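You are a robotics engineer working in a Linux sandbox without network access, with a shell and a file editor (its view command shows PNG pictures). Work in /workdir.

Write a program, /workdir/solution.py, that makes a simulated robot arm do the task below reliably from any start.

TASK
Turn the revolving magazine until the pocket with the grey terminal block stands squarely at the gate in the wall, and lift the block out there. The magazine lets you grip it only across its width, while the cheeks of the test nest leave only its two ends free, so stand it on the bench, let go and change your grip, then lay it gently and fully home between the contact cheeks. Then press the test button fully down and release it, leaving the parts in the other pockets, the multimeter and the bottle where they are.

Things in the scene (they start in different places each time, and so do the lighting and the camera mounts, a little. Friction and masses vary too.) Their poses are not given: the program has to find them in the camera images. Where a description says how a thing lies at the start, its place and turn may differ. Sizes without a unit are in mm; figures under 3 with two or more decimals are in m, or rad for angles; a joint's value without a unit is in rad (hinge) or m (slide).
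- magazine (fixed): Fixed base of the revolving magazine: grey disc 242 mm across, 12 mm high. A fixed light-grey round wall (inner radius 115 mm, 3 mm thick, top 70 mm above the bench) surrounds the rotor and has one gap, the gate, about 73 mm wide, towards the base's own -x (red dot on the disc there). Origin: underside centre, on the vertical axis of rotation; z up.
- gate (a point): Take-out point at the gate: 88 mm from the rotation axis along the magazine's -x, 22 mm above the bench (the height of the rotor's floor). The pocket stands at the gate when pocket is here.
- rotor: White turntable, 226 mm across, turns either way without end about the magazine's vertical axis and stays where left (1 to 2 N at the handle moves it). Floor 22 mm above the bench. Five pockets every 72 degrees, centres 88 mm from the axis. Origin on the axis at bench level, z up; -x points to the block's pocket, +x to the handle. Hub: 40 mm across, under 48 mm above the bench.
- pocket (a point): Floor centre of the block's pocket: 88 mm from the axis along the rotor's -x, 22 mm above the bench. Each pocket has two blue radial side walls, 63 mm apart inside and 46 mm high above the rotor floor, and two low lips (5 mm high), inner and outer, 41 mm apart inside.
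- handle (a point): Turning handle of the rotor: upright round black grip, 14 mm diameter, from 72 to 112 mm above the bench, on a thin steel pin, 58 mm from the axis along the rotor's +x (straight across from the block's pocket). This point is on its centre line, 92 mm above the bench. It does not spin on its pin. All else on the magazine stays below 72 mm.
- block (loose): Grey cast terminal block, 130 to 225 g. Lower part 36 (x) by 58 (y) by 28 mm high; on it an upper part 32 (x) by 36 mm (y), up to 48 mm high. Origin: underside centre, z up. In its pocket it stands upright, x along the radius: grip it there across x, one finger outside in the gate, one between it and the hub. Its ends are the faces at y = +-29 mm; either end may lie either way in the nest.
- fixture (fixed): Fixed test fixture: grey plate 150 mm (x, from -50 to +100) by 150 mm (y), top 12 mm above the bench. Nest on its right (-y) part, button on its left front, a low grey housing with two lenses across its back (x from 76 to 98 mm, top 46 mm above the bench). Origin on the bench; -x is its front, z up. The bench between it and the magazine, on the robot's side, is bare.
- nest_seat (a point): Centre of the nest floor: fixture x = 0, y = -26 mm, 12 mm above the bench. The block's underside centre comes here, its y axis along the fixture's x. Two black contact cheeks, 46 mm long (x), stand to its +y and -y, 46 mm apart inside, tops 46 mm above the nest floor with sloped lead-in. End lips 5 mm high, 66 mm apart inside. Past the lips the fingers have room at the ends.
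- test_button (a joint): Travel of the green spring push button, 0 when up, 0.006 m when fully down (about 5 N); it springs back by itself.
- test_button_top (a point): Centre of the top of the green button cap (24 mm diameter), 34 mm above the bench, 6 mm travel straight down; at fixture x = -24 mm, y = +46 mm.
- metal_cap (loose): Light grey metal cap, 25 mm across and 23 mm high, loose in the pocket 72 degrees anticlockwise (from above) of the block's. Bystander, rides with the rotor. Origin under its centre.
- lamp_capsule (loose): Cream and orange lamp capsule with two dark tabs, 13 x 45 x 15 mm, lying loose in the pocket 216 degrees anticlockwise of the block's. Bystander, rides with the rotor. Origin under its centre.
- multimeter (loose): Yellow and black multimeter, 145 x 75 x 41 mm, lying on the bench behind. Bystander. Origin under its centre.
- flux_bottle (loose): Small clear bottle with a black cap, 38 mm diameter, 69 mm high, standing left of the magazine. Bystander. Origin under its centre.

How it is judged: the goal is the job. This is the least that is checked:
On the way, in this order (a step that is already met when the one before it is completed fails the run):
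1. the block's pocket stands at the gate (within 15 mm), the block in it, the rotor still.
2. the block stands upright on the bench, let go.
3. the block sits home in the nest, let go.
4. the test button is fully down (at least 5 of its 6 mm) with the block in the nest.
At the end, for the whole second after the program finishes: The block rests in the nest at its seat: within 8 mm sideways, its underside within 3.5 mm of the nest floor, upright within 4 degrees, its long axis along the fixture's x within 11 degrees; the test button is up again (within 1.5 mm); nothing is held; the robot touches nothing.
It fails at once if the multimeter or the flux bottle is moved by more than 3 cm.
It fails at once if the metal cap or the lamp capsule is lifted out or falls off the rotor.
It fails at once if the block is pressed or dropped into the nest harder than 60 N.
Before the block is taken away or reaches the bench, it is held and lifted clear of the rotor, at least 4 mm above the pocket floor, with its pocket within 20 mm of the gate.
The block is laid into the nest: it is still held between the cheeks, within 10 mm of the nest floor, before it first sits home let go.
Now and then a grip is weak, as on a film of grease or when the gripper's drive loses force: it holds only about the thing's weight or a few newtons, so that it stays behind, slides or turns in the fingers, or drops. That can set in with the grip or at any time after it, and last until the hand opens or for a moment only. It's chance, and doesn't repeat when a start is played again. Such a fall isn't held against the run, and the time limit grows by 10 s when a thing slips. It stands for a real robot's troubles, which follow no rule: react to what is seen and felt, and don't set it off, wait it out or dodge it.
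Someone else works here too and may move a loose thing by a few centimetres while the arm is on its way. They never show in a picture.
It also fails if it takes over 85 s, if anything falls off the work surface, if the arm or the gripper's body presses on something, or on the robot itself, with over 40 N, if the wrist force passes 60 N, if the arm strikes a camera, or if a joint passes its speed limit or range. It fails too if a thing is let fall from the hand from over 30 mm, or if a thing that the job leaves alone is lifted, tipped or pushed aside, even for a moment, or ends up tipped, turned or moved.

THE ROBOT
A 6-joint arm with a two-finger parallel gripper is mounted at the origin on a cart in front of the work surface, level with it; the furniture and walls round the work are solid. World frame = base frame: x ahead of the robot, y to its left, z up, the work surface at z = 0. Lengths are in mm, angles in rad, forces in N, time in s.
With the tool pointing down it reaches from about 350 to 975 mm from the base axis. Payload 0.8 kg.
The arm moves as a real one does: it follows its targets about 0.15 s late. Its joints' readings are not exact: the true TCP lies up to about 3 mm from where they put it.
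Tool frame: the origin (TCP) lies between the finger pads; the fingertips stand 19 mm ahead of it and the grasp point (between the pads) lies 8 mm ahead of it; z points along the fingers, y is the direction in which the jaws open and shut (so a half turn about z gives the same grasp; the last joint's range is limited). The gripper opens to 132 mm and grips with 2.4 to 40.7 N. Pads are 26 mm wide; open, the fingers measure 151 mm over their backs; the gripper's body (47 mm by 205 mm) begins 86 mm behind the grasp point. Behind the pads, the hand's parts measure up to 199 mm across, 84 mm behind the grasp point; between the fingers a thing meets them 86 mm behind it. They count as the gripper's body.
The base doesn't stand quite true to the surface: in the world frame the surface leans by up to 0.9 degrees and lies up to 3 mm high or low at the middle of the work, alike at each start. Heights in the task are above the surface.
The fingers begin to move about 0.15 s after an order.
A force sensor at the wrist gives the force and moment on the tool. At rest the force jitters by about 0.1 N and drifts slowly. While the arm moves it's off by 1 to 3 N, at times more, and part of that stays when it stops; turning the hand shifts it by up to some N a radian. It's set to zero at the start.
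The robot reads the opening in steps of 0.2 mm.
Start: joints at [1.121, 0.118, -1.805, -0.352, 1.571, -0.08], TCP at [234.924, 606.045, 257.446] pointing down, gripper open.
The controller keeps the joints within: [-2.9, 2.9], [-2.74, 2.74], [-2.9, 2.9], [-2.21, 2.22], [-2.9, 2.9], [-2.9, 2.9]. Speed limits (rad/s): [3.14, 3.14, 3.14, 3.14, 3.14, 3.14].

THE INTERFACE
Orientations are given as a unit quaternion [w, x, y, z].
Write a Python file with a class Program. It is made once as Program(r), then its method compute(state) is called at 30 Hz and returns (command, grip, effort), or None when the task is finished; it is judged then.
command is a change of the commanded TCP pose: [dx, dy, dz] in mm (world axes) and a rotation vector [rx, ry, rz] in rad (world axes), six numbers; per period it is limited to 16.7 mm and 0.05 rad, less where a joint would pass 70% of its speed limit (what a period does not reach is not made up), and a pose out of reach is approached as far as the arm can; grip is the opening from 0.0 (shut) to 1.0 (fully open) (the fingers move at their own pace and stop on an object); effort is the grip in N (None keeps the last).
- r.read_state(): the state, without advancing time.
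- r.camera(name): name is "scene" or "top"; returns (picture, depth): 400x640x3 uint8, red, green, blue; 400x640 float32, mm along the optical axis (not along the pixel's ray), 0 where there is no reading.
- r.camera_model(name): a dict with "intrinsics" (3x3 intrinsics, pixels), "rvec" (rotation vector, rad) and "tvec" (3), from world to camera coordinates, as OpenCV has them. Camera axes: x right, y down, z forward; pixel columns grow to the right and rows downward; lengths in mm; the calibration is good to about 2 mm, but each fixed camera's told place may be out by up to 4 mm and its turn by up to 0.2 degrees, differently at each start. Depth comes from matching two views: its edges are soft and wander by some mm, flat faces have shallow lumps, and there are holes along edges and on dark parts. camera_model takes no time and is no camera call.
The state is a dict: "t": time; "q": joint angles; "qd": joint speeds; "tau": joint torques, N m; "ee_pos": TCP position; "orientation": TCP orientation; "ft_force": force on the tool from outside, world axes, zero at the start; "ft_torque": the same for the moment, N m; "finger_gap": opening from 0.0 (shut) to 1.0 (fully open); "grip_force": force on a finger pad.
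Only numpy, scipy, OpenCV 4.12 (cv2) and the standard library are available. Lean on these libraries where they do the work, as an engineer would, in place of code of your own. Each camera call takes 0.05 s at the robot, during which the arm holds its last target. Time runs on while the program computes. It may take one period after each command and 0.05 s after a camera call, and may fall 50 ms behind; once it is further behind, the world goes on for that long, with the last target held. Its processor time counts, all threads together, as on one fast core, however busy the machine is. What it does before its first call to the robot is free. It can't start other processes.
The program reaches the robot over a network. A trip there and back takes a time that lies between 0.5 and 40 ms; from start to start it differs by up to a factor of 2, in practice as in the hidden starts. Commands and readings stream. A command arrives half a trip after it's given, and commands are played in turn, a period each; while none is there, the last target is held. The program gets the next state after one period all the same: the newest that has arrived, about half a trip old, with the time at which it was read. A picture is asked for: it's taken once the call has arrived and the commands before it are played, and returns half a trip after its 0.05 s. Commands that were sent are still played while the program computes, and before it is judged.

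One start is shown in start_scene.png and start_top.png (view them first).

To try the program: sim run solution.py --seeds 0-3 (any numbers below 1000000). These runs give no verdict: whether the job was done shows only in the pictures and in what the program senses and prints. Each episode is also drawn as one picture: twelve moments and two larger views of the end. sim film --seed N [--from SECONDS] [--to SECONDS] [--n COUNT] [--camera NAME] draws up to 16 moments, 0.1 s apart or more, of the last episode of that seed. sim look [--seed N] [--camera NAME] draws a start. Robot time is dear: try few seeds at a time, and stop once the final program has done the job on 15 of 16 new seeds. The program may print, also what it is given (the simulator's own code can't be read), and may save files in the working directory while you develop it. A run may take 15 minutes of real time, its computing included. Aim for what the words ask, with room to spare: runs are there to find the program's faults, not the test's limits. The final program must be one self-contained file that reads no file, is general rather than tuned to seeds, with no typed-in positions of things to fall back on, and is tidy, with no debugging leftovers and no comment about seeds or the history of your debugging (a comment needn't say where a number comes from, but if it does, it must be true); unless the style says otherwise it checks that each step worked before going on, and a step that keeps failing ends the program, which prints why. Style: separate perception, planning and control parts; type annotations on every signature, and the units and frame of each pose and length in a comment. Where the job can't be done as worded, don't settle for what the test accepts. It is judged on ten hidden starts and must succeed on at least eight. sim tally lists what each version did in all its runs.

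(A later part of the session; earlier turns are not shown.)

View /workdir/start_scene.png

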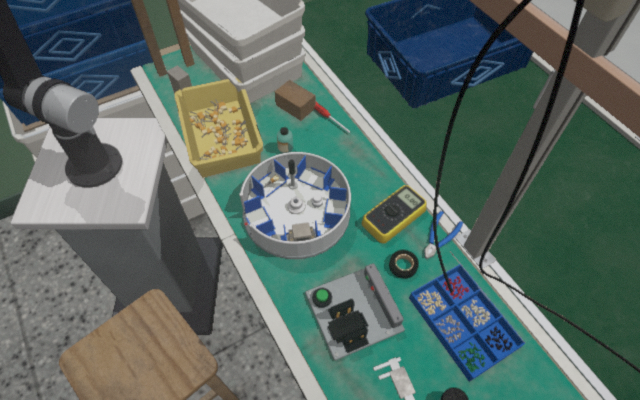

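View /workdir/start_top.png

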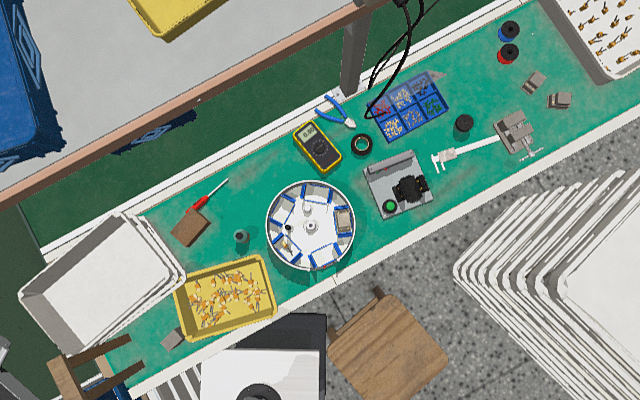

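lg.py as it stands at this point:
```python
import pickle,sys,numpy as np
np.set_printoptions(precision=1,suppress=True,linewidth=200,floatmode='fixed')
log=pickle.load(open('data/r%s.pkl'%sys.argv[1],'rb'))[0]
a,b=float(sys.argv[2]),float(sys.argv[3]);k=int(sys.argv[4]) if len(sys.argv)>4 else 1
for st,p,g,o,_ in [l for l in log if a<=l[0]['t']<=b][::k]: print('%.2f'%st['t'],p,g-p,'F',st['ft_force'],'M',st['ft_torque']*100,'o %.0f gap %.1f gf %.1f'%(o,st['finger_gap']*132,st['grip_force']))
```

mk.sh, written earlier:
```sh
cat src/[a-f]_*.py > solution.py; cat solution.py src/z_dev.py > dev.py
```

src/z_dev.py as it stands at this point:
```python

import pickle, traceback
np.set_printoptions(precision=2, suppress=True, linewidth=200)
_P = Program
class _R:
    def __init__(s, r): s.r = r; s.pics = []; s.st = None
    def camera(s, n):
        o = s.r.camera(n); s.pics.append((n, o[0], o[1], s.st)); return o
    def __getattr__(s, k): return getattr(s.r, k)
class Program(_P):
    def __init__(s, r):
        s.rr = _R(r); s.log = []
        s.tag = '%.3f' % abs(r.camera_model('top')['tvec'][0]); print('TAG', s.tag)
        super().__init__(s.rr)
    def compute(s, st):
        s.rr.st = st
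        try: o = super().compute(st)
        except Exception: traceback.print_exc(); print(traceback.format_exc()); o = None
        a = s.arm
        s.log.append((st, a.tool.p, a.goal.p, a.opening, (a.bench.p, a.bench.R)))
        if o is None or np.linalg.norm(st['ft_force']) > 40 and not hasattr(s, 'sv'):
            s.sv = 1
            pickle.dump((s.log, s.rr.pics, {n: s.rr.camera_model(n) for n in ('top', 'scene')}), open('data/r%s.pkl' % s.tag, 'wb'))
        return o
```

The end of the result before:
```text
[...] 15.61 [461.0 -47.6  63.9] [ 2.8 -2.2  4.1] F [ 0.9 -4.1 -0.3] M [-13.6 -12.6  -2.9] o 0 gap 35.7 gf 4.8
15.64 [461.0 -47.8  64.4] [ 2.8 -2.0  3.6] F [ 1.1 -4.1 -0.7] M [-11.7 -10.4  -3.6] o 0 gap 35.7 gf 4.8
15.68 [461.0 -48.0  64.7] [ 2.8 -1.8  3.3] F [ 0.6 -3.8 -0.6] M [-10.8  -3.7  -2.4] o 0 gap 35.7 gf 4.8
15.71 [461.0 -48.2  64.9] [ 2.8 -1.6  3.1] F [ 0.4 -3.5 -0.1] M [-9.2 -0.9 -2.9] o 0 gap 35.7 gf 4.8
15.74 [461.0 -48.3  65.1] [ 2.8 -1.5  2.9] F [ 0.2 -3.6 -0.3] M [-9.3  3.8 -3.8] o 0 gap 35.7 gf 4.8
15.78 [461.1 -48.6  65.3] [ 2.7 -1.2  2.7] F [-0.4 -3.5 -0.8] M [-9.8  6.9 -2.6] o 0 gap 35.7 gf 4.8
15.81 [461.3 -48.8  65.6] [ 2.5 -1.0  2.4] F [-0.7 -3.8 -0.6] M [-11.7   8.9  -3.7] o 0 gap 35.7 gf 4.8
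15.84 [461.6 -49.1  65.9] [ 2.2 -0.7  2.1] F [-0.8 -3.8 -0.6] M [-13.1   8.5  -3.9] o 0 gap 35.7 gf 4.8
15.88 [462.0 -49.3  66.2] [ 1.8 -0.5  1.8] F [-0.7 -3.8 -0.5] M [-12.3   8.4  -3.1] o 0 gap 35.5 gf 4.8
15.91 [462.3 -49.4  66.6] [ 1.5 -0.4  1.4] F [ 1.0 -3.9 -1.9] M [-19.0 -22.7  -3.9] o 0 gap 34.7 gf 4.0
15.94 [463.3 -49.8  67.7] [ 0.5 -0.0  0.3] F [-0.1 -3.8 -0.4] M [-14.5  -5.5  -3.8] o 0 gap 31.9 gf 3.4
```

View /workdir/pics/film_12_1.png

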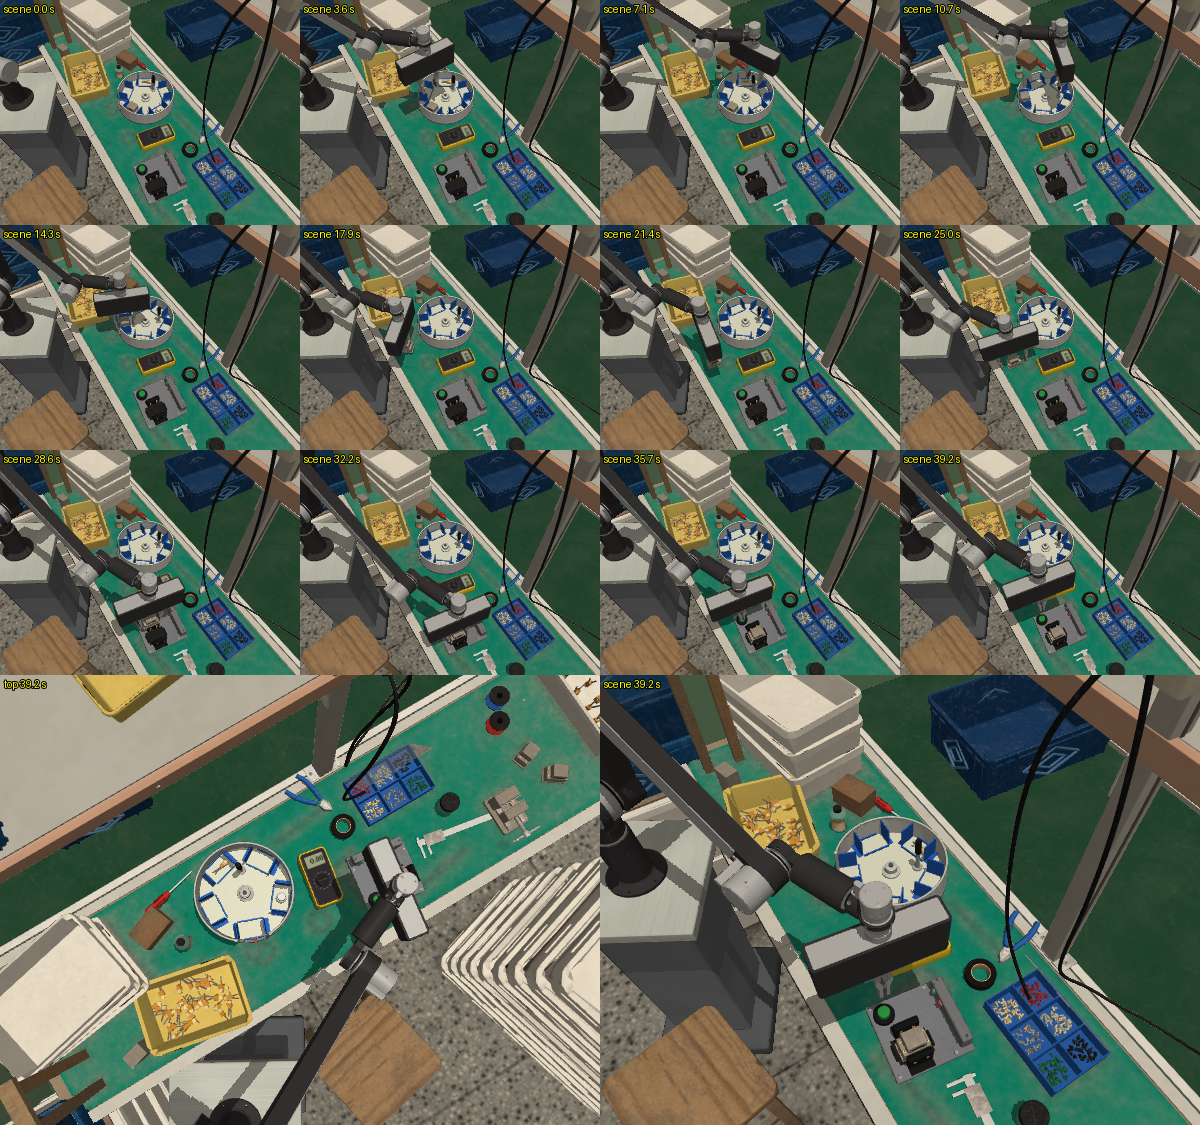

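```bash
cd /workdir; rm data/r*.pkl; sed -i 's/s.pics.append((n, o\[0\], o\[1\], s.st))/s.pics.append((n, o[0], (o[1] * 8).astype(np.uint16), s.st))/; s/^            pickle.dump(.*/            for i in range(0, len(s.rr.pics), 30): pickle.dump(s.rr.pics[i:i + 30], open("data\/p%s_%02d.pkl" % (s.tag, i \/\/ 30), "wb"))\n            pickle.dump((s.log, {n: s.rr.camera_model(n) for n in ("top", "scene")}), open("data\/r%s.pkl" % s.tag, "wb"))/' src/z_dev.py; sh mk.sh; sim run dev.py --seeds 2-5
```

```text
seed 2: ran (40.04 s, 0.23 s of it while the program computed)
  peaks (forces smoothed over 0.04 s; joint_speed as a share of its limit): {'wrist_N': 17.21, 'joint_speed': 0.53}
  printed:
    TAG 136.986
    stand [ 430.84 -220.9     0.  ] 87.79384178538325 27.231405838252137 [47.67]
    4.1 hand [4.83 1.05 2.38]
    4.1 turn -50.206158214616764
    9.6 err 1.5999999999999515
    12.8 err 1.5999999999999004
    14.9 grip 35.73595284872298
    20.2 touch 0.8960413663394533
    23.3 hand [-0.23 -0.69 -0.21]
    bench 0.6956521739130435 436 0.6192660550458715 [ 3.57 -1.65  0.  ] 0.017748461021907636
    25.7 grip 57.72730844793713
    31.7 touch 0.8241954204715753
    36.6 button -4.735009363907828
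seed 3: ran (16.8 s, 0.07 s of it while the program computed)
  peaks (forces smoothed over 0.04 s; joint_speed as a share of its limit): {'wrist_N': 6.15, 'joint_speed': 0.53}
  printed:
    TAG 144.884
    stand [ 438.22 -268.8     0.  ] 104.48117951973235 6.047954612774644 [35.15]
    3.5 hand [ 1.58 -2.75  2.08]
    3.5 turn -80.71882048026774
    8.8 err 0.7999999999999502
    11.9 err 0.7999999999999248
    14.0 grip 35.73595284872298
    Stopped at 15.5 s: the opening went from 35.7 to 31.9 mm
seed 4: ran (41.82 s, 0.23 s of it while the program computed)
  peaks (forces smoothed over 0.04 s; joint_speed as a share of its limit): {'wrist_N': 16.55, 'joint_speed': 0.51}
  printed:
    TAG 145.521
    stand [ 411.15 -188.78    0.  ] 106.90455154773976 32.67056356837648 [53.55]
    4.0 hand [-2.22  1.76  3.4 ]
    4.0 turn -85.09544845226034
    10.5 err 1.999999999999952
    13.7 err 1.599999999999926
    15.8 grip 35.73595284872298
    21.4 touch 0.2598471510017397
    24.4 hand [-0.01  0.05 -0.77]
    bench 0.8115942028985508 362 0.6298342541436464 [ 1.47 -3.32  0.  ] -0.0014244161906107333
    26.9 grip 57.72730844793713
    33.0 touch 0.9309055758549576
    38.4 button -6.5931706617704435
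seed 5: ran (40.94 s, 0.15 s of it while the program computed)
  peaks (forces smoothed over 0.04 s; joint_speed as a share of its limit): {'wrist_N': 14.28, 'joint_speed': 0.52}
  printed:
    TAG 145.942
    stand [ 512.19 -226.28    0.  ] 104.195366144795 30.979927960166926 [119.51]
    4.0 hand [0.8  0.68 1.52]
    4.0 turn -47.40463385520505
    9.4 err 1.1999999999999509
    12.7 err 0.7999999999998993
    14.7 grip 35.73595284872298
    20.1 touch 0.48412764506375083
    23.2 hand [ 0.32 -0.04 -0.71]
    bench 0.7285714285714285 417 0.5611510791366906 [ 0.94 -3.22  0.  ] -0.01278795097076224
    25.6 grip 57.72730844793713
    32.1 touch 0.5952421895332378
    37.5 button -6.946079635748596
seed 2 drawn, picture: /workdir/pics/film_16_2.png
seed 3 drawn, picture: /workdir/pics/film_16_3.png
seed 4 drawn, picture: /workdir/pics/film_16_4.png
seed 5 drawn, picture: /workdir/pics/film_16_5.png
4 run
```

```bash
cd /workdir; python3 lg.py 144.884 13.9 16 2; echo; python3 lg.py 136.986 14.8 21.5 3; echo;  python3 lg.py 136.986 24 38 3
```

```text
13.92 [ 433.0 -138.0   53.1] [ 0.1  0.4 -0.1] F [-0.7 -0.6  0.2] M [ 1.5  6.1 -0.9] o 0 gap 35.7 gf 32.0
13.98 [ 433.0 -138.0   53.1] [ 0.1  0.4 -0.1] F [-0.9 -0.6  0.3] M [ 1.9  6.9 -0.6] o 0 gap 35.7 gf 32.0
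14.05 [ 433.0 -138.0   53.1] [0.1 0.4 0.1] F [-0.7 -0.6  0.1] M [ 0.6  4.5 -0.8] o 0 gap 35.7 gf 32.0
14.12 [ 433.0 -138.0   53.1] [0.1 0.4 1.4] F [-0.4 -0.6 -0.4] M [-1.8 -0.5 -0.8] o 0 gap 35.9 gf 12.4
14.18 [ 433.0 -138.0   53.1] [0.1 0.4 4.3] F [-0.6 -0.5 -0.2] M [-0.8  1.3 -0.2] o 0 gap 35.9 gf 8.8
14.25 [ 433.0 -138.0   53.1] [0.1 0.4 8.5] F [-0.1 -0.7 -0.5] M [-3.8 -7.6 -0.4] o 0 gap 35.9 gf 8.6
14.32 [ 432.0 -137.5   53.2] [ 1.1 -0.1 12.1] F [ 0.3 -1.0 -1.0] M [ -5.8 -10.9  -0.2] o 0 gap 35.9 gf 8.6
14.38 [ 430.3 -136.3   54.4] [ 2.8 -1.3 13.0] F [-0.5 -0.9 -1.3] M [-2.1 -2.0 -0.9] o 0 gap 35.9 gf 8.6
14.45 [ 430.4 -136.7   58.2] [ 2.8 -0.9  9.7] F [-0.3 -0.3 -1.3] M [-0.1 -5.2 -0.5] o 0 gap 35.9 gf 8.6
14.52 [ 429.8 -136.7   61.0] [ 3.4 -0.8  7.0] F [-0.3 -0.4 -0.8] M [ 0.6 -7.6 -0.1] o 0 gap 35.7 gf 8.6
14.58 [ 429.3 -136.2   62.5] [ 3.9 -1.4  5.5] F [-0.1 -1.0 -1.2] M [  3.6 -12.0   0.0] o 0 gap 35.7 gf 8.6
14.65 [ 429.5 -136.6   63.8] [ 3.7 -1.0  4.2] F [-0.9 -1.2 -1.2] M [ 0.0  5.6 -1.6] o 0 gap 35.7 gf 8.6
14.72 [ 429.6 -136.9   64.6] [ 3.5 -0.7  3.4] F [-1.5 -0.5 -1.2] M [ 1.6  9.2 -1.1] o 0 gap 35.7 gf 8.6
14.78 [ 430.2 -137.4   65.4] [ 2.9 -0.2  2.6] F [-1.0 -1.1 -1.5] M [ 1.8  8.7 -1.1] o 0 gap 35.7 gf 8.6
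14.85 [ 431.0 -138.0   66.3] [2.1 0.4 1.7] F [-1.0 -1.4 -0.8] M [ 0.5  6.6 -0.2] o 0 gap 35.7 gf 8.6
14.92 [ 431.5 -138.3   66.9] [1.6 0.7 1.1] F [-1.1 -1.1 -1.5] M [ 1.5  7.9 -1.3] o 0 gap 35.7 gf 8.6
14.98 [ 431.8 -138.5   67.2] [1.4 0.9 0.8] F [-1.1 -0.8 -1.2] M [ 0.4  8.1 -0.6] o 0 gap 35.5 gf 8.6
15.05 [ 432.0 -138.6   67.4] [1.1 1.0 0.6] F [-1.4 -1.3 -1.5] M [-0.3  8.5 -1.4] o 0 gap 35.5 gf 8.6
15.12 [ 432.3 -138.6   67.6] [0.9 1.0 0.4] F [-0.6 -1.2 -1.2] M [-2.8  7.6 -0.6] o 0 gap 35.5 gf 8.6
15.18 [ 432.5 -138.6   67.8] [0.6 1.0 0.2] F [-0.6 -0.9 -1.0] M [-1.3  7.6  0.2] o 0 gap 35.5 gf 8.6
15.25 [ 432.6 -138.6   67.8] [0.3 0.9 0.2] F [-0.9 -0.9 -0.9] M [-1.0  8.1 -0.5] o 0 gap 35.5 gf 8.6
15.32 [ 432.6 -138.6   67.9] [-1.1  0.6  0.1] F [-0.9 -0.9 -1.1] M [-1.1  7.9 -0.9] o 0 gap 35.5 gf 8.6
15.38 [ 432.6 -138.6   68.0] [-4.5 -0.2  0.0] F [-0.6 -0.9 -1.1] M [-1.2  7.9  0.1] o 0 gap 35.3 gf 8.6
15.45 [ 432.7 -138.7   68.7] [-9.7 -1.3 -0.7] F [ 0.6 -2.0 -0.9] M [ -9.3 -13.1  -0.1] o 0 gap 34.3 gf 9.0

14.80 [467.4 -69.1  53.0] [ 0.1  0.2 -0.0] F [-2.1  0.4  2.0] M [ 2.1 20.2 -0.6] o 0 gap 35.7 gf 32.0
14.90 [467.4 -69.1  53.0] [ 0.1  0.2 -0.0] F [-1.4  0.2  0.3] M [-1.0 10.2 -0.5] o 0 gap 35.7 gf 32.0
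15.00 [467.4 -69.1  53.0] [0.1 0.2 1.4] F [-1.4  0.4  0.5] M [-1.5  6.3 -0.1] o 0 gap 35.7 gf 32.0
15.10 [467.4 -69.1  53.0] [0.1 0.2 6.4] F [-1.6  0.6  0.3] M [-2.2  4.6 -0.9] o 0 gap 35.7 gf 32.0
15.20 [466.3 -68.9  53.1] [ 1.1  0.0 12.2] F [ 0.1  0.9 -1.1] M [ -4.3 -13.4   0.1] o 0 gap 35.7 gf 32.0
15.30 [464.3 -68.0  55.8] [ 3.1 -0.9 12.0] F [-1.1  0.5 -1.6] M [-0.1 -0.3  0.2] o 0 gap 35.7 gf 32.0
15.40 [463.1 -67.4  59.9] [ 4.4 -1.4  8.1] F [-0.9  0.0 -1.0] M [0.8 1.4 0.5] o 0 gap 35.7 gf 32.0
15.50 [462.6 -68.3  62.3] [ 4.9 -0.6  5.7] F [-1.4  0.6 -1.5] M [-0.2 -1.2 -0.8] o 0 gap 35.7 gf 32.0
15.60 [463.8 -69.4  64.5] [3.7 0.6 3.5] F [-1.3  0.0 -1.6] M [-1.1 -0.1 -0.2] o 0 gap 35.7 gf 32.0
15.70 [465.1 -70.1  66.0] [2.4 1.2 2.0] F [-0.8  0.0 -1.4] M [-0.8 -0.1  1.7] o 0 gap 35.7 gf 32.0
15.80 [466.0 -70.2  66.9] [1.5 1.3 1.1] F [-1.1  0.6 -1.6] M [-1.0 -1.0 -0.8] o 0 gap 35.7 gf 32.0
15.90 [466.5 -70.0  67.4] [0.9 1.2 0.6] F [-0.9  0.8 -1.7] M [-0.8 -0.1 -0.3] o 0 gap 35.7 gf 32.0
16.00 [466.9 -69.8  67.6] [0.3 0.9 0.4] F [-1.2  0.1 -1.5] M [-0.8  0.0  0.2] o 0 gap 35.7 gf 32.0
16.10 [467.1 -69.3  67.8] [-2.8  0.7  0.2] F [-1.2  0.5 -1.5] M [-0.8 -0.8 -0.8] o 0 gap 35.7 gf 32.0
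16.20 [467.1 -69.2  68.6] [-10.0   1.1  -0.6] F [-0.8 -0.1 -2.2] M [0.0 2.1 0.9] o 0 gap 35.7 gf 32.0
16.30 [467.8 -69.4  72.6] [-19.5   1.9  -4.6] F [ 0.4  0.5 -0.9] M [-2.5 -9.5 -0.9] o 0 gap 35.7 gf 32.0
16.40 [460.6 -68.1  72.6] [-21.1   1.1  -4.6] F [ 0.5 -0.3 -1.4] M [-1.6 -4.9  0.9] o 0 gap 35.7 gf 32.0
16.50 [448.9 -66.4  69.6] [-18.3   0.0  -1.6] F [-0.7 -0.1 -2.5] M [ 0.9  4.3 -0.2] o 0 gap 35.7 gf 32.0
16.60 [439.9 -66.1  69.6] [-18.2   0.2  -1.6] F [-1.0 -0.4 -1.5] M [-0.8 -0.2 -0.6] o 0 gap 35.7 gf 32.0
16.70 [430.2 -65.7  68.9] [-17.3   0.4  -0.9] F [-1.7  0.0 -1.7] M [0.1 1.9 0.1] o 0 gap 35.7 gf 32.0
16.80 [420.8 -65.4  68.5] [-16.8   0.8  -0.5] F [-1.6  0.0 -2.3] M [-0.9  1.0 -0.6] o 0 gap 35.7 gf 32.0
16.90 [411.9 -65.1  68.5] [-15.0   0.9  -0.5] F [-1.4 -0.5  0.2] M [-0.3  0.5  0.0] o 0 gap 35.7 gf 32.0
17.00 [403.2 -64.6  68.3] [-9.3  0.6 -0.3] F [-0.5 -0.3 -2.5] M [-0.2  1.5 -0.2] o 0 gap 35.7 gf 32.0
17.10 [396.9 -64.5  68.0] [-3.2  0.5 -0.0] F [-1.0  1.2 -2.0] M [-1.3  4.8 -0.5] o 0 gap 35.7 gf 32.0
17.20 [394.6 -64.3  68.2] [-1.5 -2.1 -0.6] F [-1.4  0.3 -2.2] M [0.6 2.4 0.6] o 0 gap 35.7 gf 32.0
17.30 [394.0 -64.7  68.2] [ -2.8 -10.1  -2.0] F [-0.8  0.3 -1.6] M [ 0.1 -0.4 -0.1] o 0 gap 35.7 gf 32.0
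17.40 [393.2 -65.6  67.5] [ -4.0 -21.7  -3.4] F [-0.8  0.6 -1.9] M [ 0.3 -0.0  0.4] o 0 gap 35.7 gf 32.0
17.50 [392.8 -69.4  67.1] [ -4.6 -31.2  -5.0] F [-0.6  1.7 -2.6] M [25.0 -3.8 -1.0] o 0 gap 35.7 gf 32.0
17.60 [390.0 -86.6  65.7] [ -1.7 -27.4  -5.7] F [ 0.3 -1.0 -0.3] M [-15.4   3.8  -0.4] o 0 gap 35.7 gf 32.0
17.70 [387.4 -97.5  61.4] [  2.1 -30.1  -3.5] F [-0.8 -0.6 -2.6] M [ 0.7  0.7 -0.6] o 0 gap 35.7 gf 32.0
17.80 [ 384.4 -110.4   56.8] [  7.4 -30.9  -0.9] F [-1.5 -0.7 -1.7] M [ 0.6  3.4 -0.7] o 0 gap 35.7 gf 32.0
17.90 [ 384.6 -125.1   54.4] [ 10.6 -29.8  -0.6] F [-1.9 -1.5 -1.6] M [-5.0  3.8 -1.0] o 0 gap 35.7 gf 32.0
18.00 [ 387.9 -138.5   52.9] [ 11.9 -29.8  -1.2] F [-1.3 -0.5 -1.4] M [-0.4 -0.7 -1.6] o 0 gap 35.7 gf 32.0
18.10 [ 391.2 -152.2   50.7] [ 14.2 -29.4  -1.1] F [-0.7  0.5 -2.7] M [-1.4  2.4 -1.2] o 0 gap 35.7 gf 32.0
18.20 [ 396.1 -165.5   48.8] [ 16.2 -29.0  -1.3] F [ 0.0 -1.5 -1.7] M [-0.3  1.3 -0.3] o 0 gap 35.7 gf 32.0
18.30 [ 402.1 -178.7   46.9] [ 18.1 -28.2  -1.5] F [-0.9  0.3 -1.1] M [-1.4  0.2 -1.5] o 0 gap 35.7 gf 32.0
18.40 [ 409.0 -191.6   44.9] [ 18.4 -25.1  -1.2] F [-0.8 -0.9 -2.2] M [ 0.1  0.1 -1.9] o 0 gap 35.7 gf 32.0
18.50 [ 416.5 -204.1   43.2] [ 14.1 -16.5  -0.1] F [ 0.5  1.2 -2.6] M [-2.2 -1.8 -0.4] o 0 gap 35.7 gf 32.0
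18.60 [ 421.9 -214.4   42.2] [ 9.0 -6.5  0.8] F [-0.6 -1.7 -2.3] M [-14.8   2.8  -1.4] o 0 gap 35.7 gf 32.0
18.70 [ 425.9 -215.9   41.4] [ 5.0 -5.0  0.3] F [-0.4 -0.7 -1.2] M [-0.3 -2.4 -0.4] o 0 gap 35.7 gf 32.0
18.80 [ 427.1 -217.4   40.9] [ 3.7 -3.5 -2.6] F [-0.3  0.2 -1.5] M [-0.1  1.5 -1.0] o 0 gap 35.7 gf 32.0
18.90 [ 428.8 -219.8   40.3] [ 2.1 -1.1 -4.1] F [-0.3 -0.3 -1.9] M [-2.0 -1.2 -1.3] o 0 gap 35.7 gf 32.0
19.00 [ 429.0 -220.6   37.5] [ 1.9 -0.3 -1.5] F [-0.5 -0.2 -2.5] M [-2.3 -0.5 -1.0] o 0 gap 35.7 gf 32.0
19.10 [ 429.4 -220.3   35.7] [ 1.5 -0.6  0.3] F [-0.8 -0.3 -2.2] M [ 0.9  0.4 -1.9] o 0 gap 35.7 gf 32.0
19.20 [ 430.3 -220.9   35.9] [ 0.6 -0.0  0.1] F [-0.7 -0.5 -1.9] M [-1.1 -0.4 -0.0] o 0 gap 35.7 gf 32.0
19.50 [ 430.7 -221.0   36.0] [ 0.1  0.1 -0.4] F [-0.2 -0.3 -2.0] M [1.1 0.6 0.3] o 0 gap 35.7 gf 32.0
19.60 [ 430.8 -221.0   36.0] [ 0.0  0.1 -1.6] F [-0.6 -0.3 -1.8] M [-0.4  0.8 -0.6] o 0 gap 35.7 gf 32.0
19.70 [ 431.0 -221.1   35.4] [-0.1  0.2 -2.2] F [-0.6 -0.6 -1.8] M [ 0.1 -0.1 -1.3] o 0 gap 35.7 gf 32.0
19.80 [ 431.0 -221.1   34.4] [-0.2  0.2 -2.4] F [-0.5 -0.4 -1.7] M [ 0.3  1.2 -0.7] o 0 gap 35.7 gf 32.0
19.90 [ 431.3 -221.3   33.4] [-0.4  0.4 -2.6] F [-0.8 -0.1 -2.0] M [-0.0  1.0  0.5] o 0 gap 35.7 gf 32.0
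20.00 [ 431.4 -221.4   32.3] [-0.6  0.5 -2.7] F [-0.5 -0.6 -2.2] M [ 0.6  1.3 -0.9] o 0 gap 35.7 gf 32.0
20.10 [ 432.2 -221.9   31.9] [-1.3  1.0 -3.5] F [-1.3 -0.0  0.6] M [12.8 19.7 -0.8] o 0 gap 35.7 gf 32.0
20.20 [ 433.0 -222.6   32.0] [-2.2  1.7 -0.1] F [-2.2  1.0  4.4] M [29.6 48.7 -1.2] o 62 gap 35.7 gf 32.0
20.30 [ 433.4 -222.8   32.0] [-2.5  1.9 -0.1] F [-1.7  0.2  4.6] M [20.7 38.4 -1.1] o 62 gap 35.7 gf 32.0
20.40 [ 432.5 -222.2   31.3] [-1.7  1.3  0.6] F [ 0.6 -0.8  0.2] M [-2.5 -1.4 -0.7] o 62 gap 38.1 gf 0.0
20.50 [ 430.7 -220.3   29.2] [ 0.1 -0.6  2.7] F [-1.1  0.5 -0.9] M [ 3.1  4.4 -1.3] o 62 gap 54.6 gf 0.0
20.60 [ 431.9 -221.6   31.4] [-1.1  0.7  0.5] F [-0.1 -0.0  0.3] M [-1.4 -0.8 -0.8] o 62 gap 61.1 gf 0.0
20.70 [ 431.4 -221.1   31.2] [-0.6  0.2  1.5] F [-0.1  0.5 -0.4] M [ 0.5  1.1 -0.8] o 62 gap 62.0 gf 0.0
20.80 [ 431.9 -221.4   32.5] [-1.0  0.5  6.7] F [-0.5 -0.3  0.2] M [-0.1 -0.5 -1.1] o 62 gap 62.0 gf 0.0
20.90 [ 430.9 -221.0   34.2] [-0.1  0.1 21.9] F [-1.1 -1.2 -0.2] M [-1.4  0.7 -0.5] o 62 gap 62.0 gf 0.0
21.00 [ 429.2 -219.8   41.8] [ 1.6 -1.1 38.3] F [-0.1 -0.3  0.1] M [-1.5 -0.9 -0.5] o 62 gap 62.0 gf 0.0
21.10 [ 426.4 -217.9   56.5] [ 4.5 -3.0 43.8] F [-0.8  0.6 -0.5] M [ 1.3  1.9 -1.0] o 62 gap 62.0 gf 0.0
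21.20 [ 427.6 -218.7   79.0] [ 3.3 -2.2 30.9] F [-1.8  0.2  0.6] M [-0.7 -0.8 -1.6] o 62 gap 62.0 gf 0.0
21.30 [ 428.8 -219.5   97.5] [ 2.0 -1.4 14.5] F [-0.5  0.7  0.2] M [ 0.1  0.2 -0.5] o 62 gap 62.0 gf 0.0
21.40 [ 428.4 -219.2  105.9] [ 2.5 -1.7  6.1] F [-0.8 -0.5 -0.2] M [ 0.9  0.9 -0.7] o 88 gap 62.0 gf 0.0
21.50 [ 428.4 -219.3  108.5] [ 2.5 -1.6  3.5] F [-0.3 -0.4  0.1] M [-0.2  0.4 -2.4] o 88 gap 62.0 gf 0.0

24.00 [ 434.8 -223.9  108.4] [ -1.1   1.6 -24.9] F [-1.2 -0.5  0.4] M [-0.4 -0.1 -0.5] o 88 gap 88.0 gf 0.0
24.10 [ 436.6 -225.5   98.8] [ -2.3   3.0 -20.9] F [-0.6 -0.0 -0.0] M [-0.8 -0.4 -0.2] o 88 gap 88.0 gf 0.0
24.20 [ 437.5 -226.2   89.5] [ -3.1   3.6 -12.5] F [-0.5 -0.6  1.0] M [-0.9 -1.5  0.4] o 88 gap 88.0 gf 0.0
24.30 [ 435.8 -225.2   82.1] [-1.4  2.7 -5.8] F [-1.3 -0.2 -0.5] M [0.3 2.3 0.7] o 88 gap 88.0 gf 0.0
24.40 [ 435.8 -224.6   79.7] [-1.4  2.1 -7.9] F [-1.0 -0.3  0.1] M [-1.0  0.3  0.2] o 88 gap 88.0 gf 0.0
24.50 [ 435.8 -224.1   77.1] [ -1.4   1.5 -13.3] F [-0.9 -0.3  0.6] M [-0.5  0.2  0.3] o 88 gap 88.0 gf 0.0
24.60 [ 435.4 -223.5   71.1] [ -1.0   1.0 -16.2] F [-0.6  0.2  0.4] M [-0.6  0.7 -0.3] o 88 gap 88.0 gf 0.0
24.70 [ 434.8 -222.9   62.6] [ -0.4   0.4 -16.4] F [-1.7 -0.9 -0.9] M [-0.0 -0.3  0.9] o 88 gap 88.0 gf 0.0
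24.80 [ 434.6 -222.7   53.7] [ -0.2   0.2 -16.1] F [-0.8  0.3 -0.5] M [1.1 0.4 0.5] o 88 gap 88.0 gf 0.0
24.90 [ 434.5 -222.7   44.9] [ -0.1   0.1 -13.2] F [-0.6  0.8  0.1] M [-0.5  0.2  0.8] o 88 gap 88.0 gf 0.0
25.00 [ 434.2 -222.5   36.8] [ 0.2 -0.1 -6.7] F [-0.6  1.3 -0.4] M [-0.9 -0.3 -0.4] o 88 gap 88.0 gf 0.0
25.10 [ 434.0 -222.3   31.8] [ 0.4 -0.2 -1.8] F [-0.9 -0.0 -0.1] M [-0.6  0.9 -0.6] o 88 gap 88.0 gf 0.0
25.20 [ 434.4 -222.6   30.5] [-0.0  0.0 -0.5] F [-0.7  0.3 -0.5] M [-1.0 -0.6 -0.1] o 88 gap 88.0 gf 0.0
25.30 [ 434.6 -222.7   30.4] [-0.2  0.2 -0.4] F [-0.9  0.3 -0.5] M [-0.7 -0.6  0.0] o 0 gap 88.0 gf 0.0
25.40 [ 434.7 -222.7   30.3] [-0.3  0.2 -0.3] F [-1.0  0.2 -0.3] M [-0.1 -0.3 -0.4] o 0 gap 88.0 gf 0.0
25.50 [ 434.7 -222.7   30.3] [-0.3  0.2 -0.3] F [-1.3  0.2 -0.0] M [-0.3  0.7 -0.4] o 0 gap 81.0 gf 0.0
25.60 [ 434.7 -222.7   30.3] [-0.3  0.2 -0.3] F [-1.1 -0.0  0.1] M [-0.5 -0.4  0.5] o 0 gap 62.4 gf 0.0
25.70 [ 434.3 -223.1   30.2] [ 0.1  0.5 -0.2] F [-1.3 -0.1  0.0] M [-4.6  9.6  0.5] o 0 gap 57.7 gf 32.0
25.80 [ 434.3 -223.1   30.2] [0.1 0.5 1.2] F [-1.1 -0.1  0.1] M [-5.2  8.7  0.9] o 0 gap 57.7 gf 32.0
25.90 [ 434.3 -223.1   30.2] [0.1 0.5 9.7] F [-1.2 -0.2  0.3] M [-2.6 16.1 -0.5] o 0 gap 57.7 gf 32.0
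26.00 [ 433.2 -221.2   30.5] [ 1.2 -1.3 25.0] F [-0.1 -0.5 -1.7] M [-6.2 -6.2 -1.2] o 0 gap 57.7 gf 32.0
26.10 [ 430.5 -217.9   36.6] [ 3.9 -4.7 35.9] F [-1.6 -0.2 -2.0] M [4.0 3.8 0.1] o 0 gap 57.7 gf 32.0
26.20 [ 429.8 -217.9   50.9] [ 4.7 -4.6 37.1] F [-0.9  0.2 -2.4] M [-2.4 -3.5 -0.1] o 0 gap 57.7 gf 32.0
26.30 [ 426.5 -217.0   63.9] [ 7.9 -5.6 32.6] F [-2.4  0.0 -2.7] M [-2.0  5.8 -0.5] o 0 gap 57.7 gf 32.0
26.40 [ 428.6 -217.7   78.9] [ 5.9 -4.9 19.1] F [-0.7  0.6 -1.2] M [-2.8 -3.2 -0.8] o 0 gap 57.7 gf 32.0
26.50 [ 429.2 -218.1   87.0] [ 5.3 -4.5 11.0] F [-1.4  0.4 -1.5] M [ 0.4 -0.6  0.4] o 0 gap 57.7 gf 32.0
26.60 [ 430.3 -218.9   91.0] [ 4.1 -3.6  7.0] F [-1.3  0.2 -2.0] M [-0.8 -0.7  0.5] o 0 gap 57.7 gf 32.0
26.70 [ 431.9 -220.4   93.9] [ 2.5 -2.2  4.1] F [-1.1  0.1 -2.1] M [-2.2 -0.5  0.3] o 0 gap 57.7 gf 32.0
26.80 [ 433.0 -221.0   95.6] [ 1.4 -1.5  2.4] F [-1.1  0.1 -1.3] M [-0.0 -1.3 -1.1] o 0 gap 57.7 gf 32.0
26.90 [ 433.6 -221.6   96.5] [ 0.9 -0.9  1.5] F [-1.1 -0.2 -1.7] M [-0.6  0.6  0.9] o 0 gap 57.7 gf 32.0
27.00 [ 434.0 -221.9   97.2] [ 0.4 -0.7  0.8] F [-1.4  0.3 -2.1] M [-0.9 -1.3  0.3] o 0 gap 57.7 gf 32.0
27.30 [ 434.4 -222.2   97.9] [ 0.3 -0.7  0.1] F [-1.1  0.0 -1.9] M [ 0.2 -0.0  0.3] o 0 gap 57.7 gf 32.0
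27.40 [ 434.4 -222.3   97.9] [ 3.7 -5.5  0.1] F [-1.3  0.0 -1.8] M [-0.6  0.5 -0.3] o 0 gap 57.7 gf 32.0
27.50 [ 435.6 -223.1   99.0] [ 10.9 -16.5  -1.0] F [-1.5  0.8 -1.8] M [ 4.9  9.4 -0.1] o 0 gap 57.7 gf 32.0
27.60 [ 442.7 -227.1  100.7] [ 14.0 -27.0  -2.7] F [-2.0 -0.7 -2.2] M [ 3.9  3.9 -0.2] o 0 gap 57.7 gf 32.0
27.70 [ 454.0 -233.6  101.1] [ 13.1 -35.1  -3.1] F [-0.7  1.3 -1.7] M [19.4 -8.4 -0.4] o 0 gap 57.7 gf 32.0
27.80 [ 462.3 -250.9  101.7] [ 15.1 -32.3  -3.7] F [ 0.2 -1.5 -2.2] M [-1.3  2.0 -0.8] o 0 gap 57.7 gf 32.0
27.90 [ 472.0 -266.7  101.9] [ 15.7 -31.1  -3.9] F [-0.7  0.7 -1.3] M [ 1.2 -0.6 -0.0] o 0 gap 57.7 gf 32.0
28.00 [ 481.4 -282.6  101.8] [ 16.7 -29.7  -3.8] F [-0.1  0.4 -2.4] M [ 0.7 -0.5  0.2] o 0 gap 57.7 gf 32.0
28.10 [ 490.5 -299.1  101.8] [ 17.9 -27.9  -3.8] F [-1.5 -0.1 -1.0] M [-2.4  3.6  0.1] o 0 gap 57.7 gf 32.0
28.20 [ 500.7 -313.8  101.8] [ 18.0 -27.7  -3.8] F [-1.2 -0.7 -1.5] M [-2.5  2.8 -0.2] o 0 gap 57.7 gf 32.0
28.30 [ 511.8 -327.3  101.8] [ 17.0 -28.4  -3.8] F [-1.5 -0.4 -1.5] M [ 0.1 -0.7 -0.3] o 0 gap 57.7 gf 32.0
28.40 [ 522.0 -341.9  101.8] [ 13.7 -23.6  -3.8] F [ 0.3  0.4 -1.3] M [-0.7  0.4 -0.5] o 0 gap 57.7 gf 32.0
28.50 [ 530.6 -355.9  102.1] [  7.0 -12.2  -4.1] F [ 0.2 -0.3 -2.1] M [-5.4 -3.0 -0.2] o 0 gap 57.7 gf 32.0
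28.60 [ 536.3 -364.4  102.3] [ 1.3 -3.8 -4.3] F [-0.4 -0.6 -2.2] M [-6.6 -3.5 -1.0] o 0 gap 57.7 gf 32.0
28.70 [ 538.3 -366.8  101.4] [-0.6 -1.4 -3.4] F [ 0.1 -0.7 -1.6] M [-1.1 -2.4  0.0] o 0 gap 57.7 gf 32.0
28.80 [ 537.8 -367.3   99.5] [-0.2 -0.9 -1.5] F [-0.5 -0.3 -1.4] M [-0.8  2.0  0.3] o 0 gap 57.7 gf 32.0
28.90 [ 537.7 -367.5   98.7] [-0.1 -0.7 -0.7] F [-0.9  0.1 -1.6] M [-0.9  1.2 -0.4] o 0 gap 57.7 gf 32.0
29.20 [ 537.6 -368.2   98.1] [ 0.1  0.0 -0.2] F [-0.9 -0.6 -1.5] M [ 0.6  0.6 -0.5] o 0 gap 57.7 gf 32.0
29.30 [ 537.6 -368.3   98.0] [ 0.1  0.1 -1.8] F [-1.0 -0.6 -1.8] M [ 0.8  0.8 -0.6] o 0 gap 57.7 gf 32.0
29.40 [ 537.6 -368.3   97.5] [ 0.0  0.1 -5.3] F [-1.0 -0.4 -1.4] M [-1.2  0.4 -0.0] o 0 gap 57.7 gf 32.0
29.50 [ 537.8 -368.4   95.5] [-0.1  0.1 -8.2] F [-0.6 -0.2 -1.3] M [ 1.1  1.0 -0.2] o 0 gap 57.7 gf 32.0
29.60 [ 538.9 -369.4   92.9] [ -1.2   1.1 -10.5] F [-0.8 -0.6 -1.6] M [-1.0  0.4 -0.2] o 0 gap 57.7 gf 32.0
29.70 [ 539.9 -370.1   89.4] [ -2.3   1.9 -11.9] F [-0.9  0.1 -1.6] M [-0.2  1.0 -0.0] o 0 gap 57.7 gf 32.0
29.80 [ 540.8 -370.9   85.6] [ -3.1   2.7 -13.1] F [-1.0 -0.8 -1.4] M [-2.5 -1.6 -0.0] o 0 gap 57.7 gf 32.0
29.90 [ 540.0 -370.1   79.6] [ -2.3   1.9 -12.0] F [-1.8 -0.6 -2.1] M [ 0.7 -0.5 -0.7] o 0 gap 57.7 gf 32.0
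30.00 [ 538.6 -369.1   72.8] [ -1.0   0.8 -10.2] F [-1.3 -0.9 -1.9] M [ 0.1  1.1 -0.0] o 0 gap 57.7 gf 32.0
30.10 [ 538.4 -368.8   67.7] [-0.8  0.6 -9.9] F [-0.8 -0.7 -2.3] M [ 0.5  0.3 -0.5] o 0 gap 57.7 gf 32.0
30.20 [ 538.1 -368.6   62.5] [-0.5  0.4 -8.7] F [-1.2  0.0 -1.8] M [-0.2  1.1 -0.1] o 0 gap 57.7 gf 32.0
30.30 [ 537.8 -368.3   57.4] [-0.2  0.0 -5.2] F [-0.7 -0.0 -2.2] M [ 0.8 -0.1 -0.1] o 0 gap 57.7 gf 32.0
30.40 [ 537.6 -368.1   53.7] [ 0.1 -0.2 -1.7] F [-0.9 -0.2 -2.2] M [-0.6  0.8 -1.0] o 0 gap 57.7 gf 32.0
30.50 [ 537.7 -368.1   52.4] [-0.0 -0.1 -0.4] F [-1.1 -0.4 -2.1] M [ 0.7  0.0 -0.1] o 0 gap 57.7 gf 32.0
30.60 [ 537.9 -368.3   52.4] [-0.2  0.1 -0.4] F [-0.9 -0.3 -2.0] M [ 0.1 -0.4 -0.5] o 0 gap 57.7 gf 32.0
30.70 [ 537.9 -368.3   52.3] [-0.2  0.0 -1.5] F [-1.2 -0.2 -2.0] M [ 0.5  0.9 -1.0] o 0 gap 57.7 gf 32.0
30.80 [ 538.0 -368.5   52.0] [-0.4  0.2 -2.4] F [-0.9 -0.3 -1.8] M [0.1 0.1 0.5] o 0 gap 57.7 gf 32.0
30.90 [ 538.1 -368.4   51.0] [-0.4  0.2 -2.6] F [-0.9 -0.6 -1.5] M [-1.0 -0.5  0.1] o 0 gap 57.7 gf 32.0
31.00 [ 537.6 -368.1   49.3] [ 0.0 -0.1 -2.1] F [-1.0 -0.5 -1.6] M [0.4 0.8 0.3] o 0 gap 57.7 gf 32.0
31.10 [ 537.6 -368.0   48.0] [ 0.1 -0.2 -2.0] F [-0.9 -0.3 -1.8] M [ 0.4 -0.0  0.6] o 0 gap 57.7 gf 32.0
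31.20 [ 537.7 -368.2   47.0] [-0.1 -0.1 -2.2] F [-0.6 -0.5 -1.9] M [-0.1 -0.0 -0.1] o 0 gap 57.7 gf 32.0
31.30 [ 537.7 -368.1   45.8] [-0.0 -0.1 -2.2] F [-0.6 -0.4 -1.7] M [-1.2  1.0 -0.9] o 0 gap 57.7 gf 32.0
31.40 [ 537.7 -368.2   44.6] [-0.0 -0.1 -2.2] F [-0.8  0.1 -1.8] M [-0.9 -0.0 -1.6] o 0 gap 57.7 gf 32.0
31.50 [ 537.7 -368.2   43.4] [-0.1 -0.1 -2.2] F [-0.7 -0.3 -1.9] M [-0.0  0.1 -0.4] o 0 gap 57.7 gf 32.0
31.60 [ 538.0 -368.5   42.8] [-0.4  0.3 -2.8] F [-1.3  0.3  0.3] M [13.2 19.6 -1.2] o 0 gap 57.7 gf 32.0
31.70 [ 538.7 -369.3   42.8] [-1.0  1.0 -0.0] F [-1.6  0.5  2.2] M [13.0 25.6 -3.0] o 0 gap 57.7 gf 32.0
32.00 [ 539.1 -369.5   42.8] [-1.4  1.3  0.0] F [-0.7 -0.3  2.2] M [-6.6  0.5 -0.4] o 78 gap 57.7 gf 32.0
32.10 [ 539.0 -369.4   42.8] [-1.4  1.2  0.0] F [-0.5 -0.5  2.7] M [-9.4 -2.0 -0.0] o 78 gap 57.7 gf 32.0
32.20 [ 536.1 -366.0   38.7] [ 1.6 -2.3  4.1] F [-1.6  0.7 -0.7] M [2.1 3.2 0.3] o 78 gap 70.4 gf 0.0
32.30 [ 536.4 -366.6   39.4] [ 1.3 -1.6  3.4] F [-0.3 -0.0  0.4] M [-1.5 -2.0 -0.3] o 78 gap 77.0 gf 0.0
32.40 [ 535.5 -366.3   38.5] [ 2.2 -1.9  5.1] F [-1.3 -0.2 -0.6] M [ 0.9  0.3 -0.7] o 78 gap 77.8 gf 0.0
32.50 [ 536.0 -366.9   39.5] [ 1.7 -1.3 10.2] F [-1.0 -0.8  0.3] M [-1.6 -2.5 -0.2] o 78 gap 78.0 gf 0.0
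32.60 [ 535.0 -366.5   41.3] [ 2.6 -1.7 22.7] F [-0.9 -0.7 -0.7] M [0.0 0.2 0.1] o 78 gap 78.0 gf 0.0
32.70 [ 534.1 -365.9   48.6] [ 3.5 -2.3 32.7] F [-1.4 -0.4 -0.7] M [-0.5 -2.0 -0.5] o 78 gap 78.0 gf 0.0
32.80 [ 533.1 -365.0   61.9] [ 4.5 -3.3 31.2] F [-0.9 -0.4 -0.5] M [ 1.1  0.0 -1.0] o 78 gap 78.0 gf 0.0
32.90 [ 534.1 -365.9   78.4] [ 3.6 -2.3 18.4] F [-2.2 -0.7 -0.7] M [-0.9 -0.8  0.3] o 78 gap 78.0 gf 0.0
33.00 [ 535.5 -367.0   90.1] [ 2.1 -1.2  6.9] F [-0.6 -0.1  0.6] M [ 0.4 -1.1 -0.7] o 0 gap 78.0 gf 0.0
33.10 [ 535.9 -367.4   94.3] [-0.1  0.5  2.7] F [-1.4 -0.0 -0.2] M [-0.3 -0.8 -0.8] o 0 gap 78.0 gf 0.0
33.20 [ 535.5 -367.2   94.9] [-8.4  6.2  2.1] F [-1.1 -0.5 -0.7] M [ 0.0 -0.6 -0.0] o 0 gap 75.7 gf 0.0
33.30 [ 535.3 -367.0   99.1] [-25.5  18.0  -2.1] F [ 0.0 -0.8 -0.6] M [-3.5 -6.3 -0.1] o 0 gap 59.0 gf 0.0
33.40 [ 526.6 -360.6  101.9] [-35.9  24.7  -4.9] F [-0.5 -0.3  0.4] M [-3.3 -4.7 -0.5] o 0 gap 38.9 gf 0.0
33.50 [ 509.0 -348.1  100.4] [-30.1  20.4  -3.4] F [-1.4 -0.4  1.3] M [-0.2  1.5 -0.0] o 0 gap 18.4 gf 0.0
33.60 [ 493.2 -337.2  100.9] [-17.8  11.9  -3.9] F [-1.2  0.2  0.3] M [ 2.8  4.6 -0.4] o 0 gap 3.0 gf 0.0
33.70 [ 483.1 -330.3  100.8] [-8.0  5.2 -3.8] F [-2.3 -0.0  0.1] M [ 3.2  3.5 -0.4] o 0 gap 0.4 gf 0.0
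33.80 [ 478.8 -327.5  100.1] [-3.6  2.3 -3.1] F [-1.0  0.1  0.3] M [ 0.6  1.4 -0.6] o 0 gap 0.4 gf 0.0
33.90 [ 476.8 -326.3   98.8] [-1.7  1.2 -1.8] F [-1.4 -0.4 -0.1] M [ 1.0  0.6 -0.6] o 0 gap 0.4 gf 0.0
34.00 [ 476.1 -325.8   98.0] [-0.9  0.6 -1.0] F [-0.9 -0.6 -0.1] M [ 0.0 -0.6  0.4] o 0 gap 0.4 gf 0.0
34.10 [ 475.6 -325.6   97.5] [-0.5  0.4 -0.5] F [-0.4  0.0  0.1] M [-1.1 -0.5  0.2] o 0 gap 0.4 gf 0.0
34.60 [ 475.1 -325.2   96.9] [ 0.0  0.1 -1.5] F [-0.6 -0.3 -0.2] M [0.8 0.1 0.2] o 0 gap 0.4 gf 0.0
34.70 [ 475.2 -325.3   97.0] [-0.1  0.1 -7.2] F [-0.7 -0.3 -0.6] M [ 0.1  0.1 -0.3] o 0 gap 0.4 gf 0.0
34.80 [ 475.8 -325.8   97.2] [ -0.7   0.7 -15.5] F [-0.6 -0.6  0.6] M [1.3 1.9 0.6] o 0 gap 0.4 gf 0.0
34.90 [ 476.6 -326.3   92.6] [ -1.4   1.1 -19.3] F [-1.5 -0.3  0.3] M [-0.7 -0.9 -0.2] o 0 gap 0.4 gf 0.0
35.00 [ 475.3 -325.3   82.6] [ -0.1   0.2 -17.4] F [-1.9  0.1  0.1] M [ 0.9  1.1 -0.1] o 0 gap 0.4 gf 0.0
35.10 [ 475.4 -325.4   73.6] [ -0.2   0.2 -14.0] F [-0.9 -0.5 -0.2] M [-0.7 -0.3 -0.7] o 0 gap 0.4 gf 0.0
35.20 [ 475.0 -325.0   65.1] [ 0.2 -0.1 -7.1] F [-1.0  0.4 -0.2] M [-0.2 -0.2 -0.8] o 0 gap 0.4 gf 0.0
35.30 [ 474.7 -324.9   59.9] [ 0.4 -0.3 -1.9] F [-0.9 -0.1 -0.4] M [ 0.2  1.2 -0.5] o 0 gap 0.4 gf 0.0
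35.40 [ 475.2 -325.2   58.6] [-0.0  0.0 -0.6] F [-1.1 -0.3  0.0] M [ 0.7 -0.8 -0.7] o 0 gap 0.4 gf 0.0
35.50 [ 475.3 -325.3   58.4] [-0.2  0.1 -0.4] F [-1.0 -0.3 -0.0] M [0.6 0.1 0.0] o 0 gap 0.4 gf 0.0
35.60 [ 475.3 -325.3   58.3] [-0.2  0.2 -1.5] F [-0.9 -0.6 -0.0] M [-0.1  0.4 -0.0] o 0 gap 0.4 gf 0.0
35.70 [ 475.5 -325.4   58.0] [-0.4  0.3 -2.4] F [-0.8 -0.3  0.0] M [0.3 0.5 0.8] o 0 gap 0.4 gf 0.0
35.80 [ 475.5 -325.4   57.0] [-0.3  0.2 -2.6] F [-0.5 -0.1  0.7] M [-0.6  1.0 -0.5] o 0 gap 0.4 gf 0.0
35.90 [ 475.0 -325.1   55.3] [ 0.1 -0.1 -2.1] F [-0.7 -0.2 -0.1] M [ 0.4  1.4 -0.1] o 0 gap 0.4 gf 0.0
36.00 [ 475.1 -325.1   54.3] [ 0.1 -0.1 -2.3] F [-1.6  0.8  1.9] M [15.7 20.9 -1.0] o 0 gap 0.4 gf 0.7
36.10 [ 475.1 -325.1   53.2] [ 0.0 -0.0 -2.4] F [-2.4  1.2  1.9] M [21.9 26.9 -0.7] o 0 gap 0.4 gf 1.0
36.20 [ 475.1 -325.1   52.1] [ 0.0 -0.0 -2.5] F [-2.7  1.4  2.8] M [28.8 36.5 -1.4] o 0 gap 0.4 gf 1.3
36.30 [ 475.1 -325.1   50.9] [ 0.0 -0.0 -2.5] F [-3.2  1.8  3.3] M [35.7 45.5 -0.5] o 0 gap 0.4 gf 1.7
36.40 [ 475.1 -325.1   49.7] [ 0.0 -0.0 -2.5] F [-3.9  1.8  3.8] M [43.2 54.3 -1.3] o 0 gap 0.4 gf 2.0
36.50 [ 475.1 -325.2   48.5] [ 0.0 -0.0 -2.5] F [-4.2  2.2  4.8] M [49.0 64.5 -0.5] o 0 gap 0.4 gf 2.4
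36.60 [ 475.2 -325.2   48.3] [-0.1 -0.0  0.0] F [-8.3  5.1 11.7] M [119.2 158.1  -1.7] o 0 gap 0.4 gf 5.8
36.70 [ 475.3 -325.1   48.2] [-0.1 -0.1  0.0] F [-9.4  5.3 13.4] M [120.3 180.7  -2.3] o 0 gap 0.4 gf 6.5
36.80 [ 475.3 -325.1   48.2] [-0.1 -0.0  0.0] F [-9.4  5.8 13.6] M [130.6 183.9  -2.3] o 0 gap 0.4 gf 6.8
36.90 [ 475.3 -325.1   48.2] [-0.1 -0.0  0.1] F [-9.5  5.8 13.6] M [130.9 184.2  -1.6] o 0 gap 0.4 gf 6.8
37.00 [ 475.3 -325.1   48.2] [-0.1 -0.0  2.2] F [-9.3  5.9 13.6] M [130.0 183.3  -1.8] o 0 gap 0.4 gf 6.8
37.10 [ 475.3 -325.1   48.2] [-0.1 -0.0 12.1] F [-8.2  5.0 13.0] M [113.7 163.3  -2.1] o 0 gap 0.4 gf 6.4
37.20 [ 475.1 -325.1   50.0] [ 0.1 -0.0 31.9] F [-0.9 -0.9  2.7] M [-6.3 -3.2 -0.0] o 0 gap 0.4 gf 1.9
37.30 [ 471.4 -322.0   57.6] [ 3.8 -3.1 51.8] F [-0.6 -1.2  0.1] M [-3.0 -2.5 -1.4] o 0 gap 0.4 gf 0.0
37.40 [ 468.1 -318.7   73.6] [ 7.1 -6.4 57.4] F [-1.9  1.0 -1.1] M [ 2.0  2.5 -1.2] o 0 gap 0.4 gf 0.0
37.50 [ 471.2 -322.0  101.7] [ 3.9 -3.2 39.1] F [-0.4 -0.3  0.7] M [-3.7 -2.3 -0.8] o 0 gap 0.4 gf 0.0
37.60 [ 471.9 -322.7  121.1] [ 3.3 -2.5 21.9] F [-0.0 -0.6  1.2] M [-1.0 -0.8 -0.1] o 0 gap 0.4 gf 0.0
37.70 [ 471.4 -322.3  130.1] [ 3.7 -2.8 12.9] F [-1.1 -0.5  0.5] M [-0.4  0.9  0.0] o 0 gap 0.4 gf 0.0
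37.80 [ 472.1 -322.9  135.0] [ 3.1 -2.2  8.0] F [-0.7 -0.0  0.7] M [-0.4 -0.3 -0.0] o 0 gap 0.4 gf 0.0
37.90 [ 473.1 -323.8  138.1] [ 2.1 -1.4  4.9] F [-1.3 -0.1  1.0] M [-1.5 -0.6 -1.0] o 0 gap 0.4 gf 0.0
38.00 [ 473.8 -324.4  140.0] [ 1.4 -0.8  3.0] F [-0.9 -0.3  0.8] M [-0.3  0.1 -1.1] o 0 gap 0.4 gf 0.0
```

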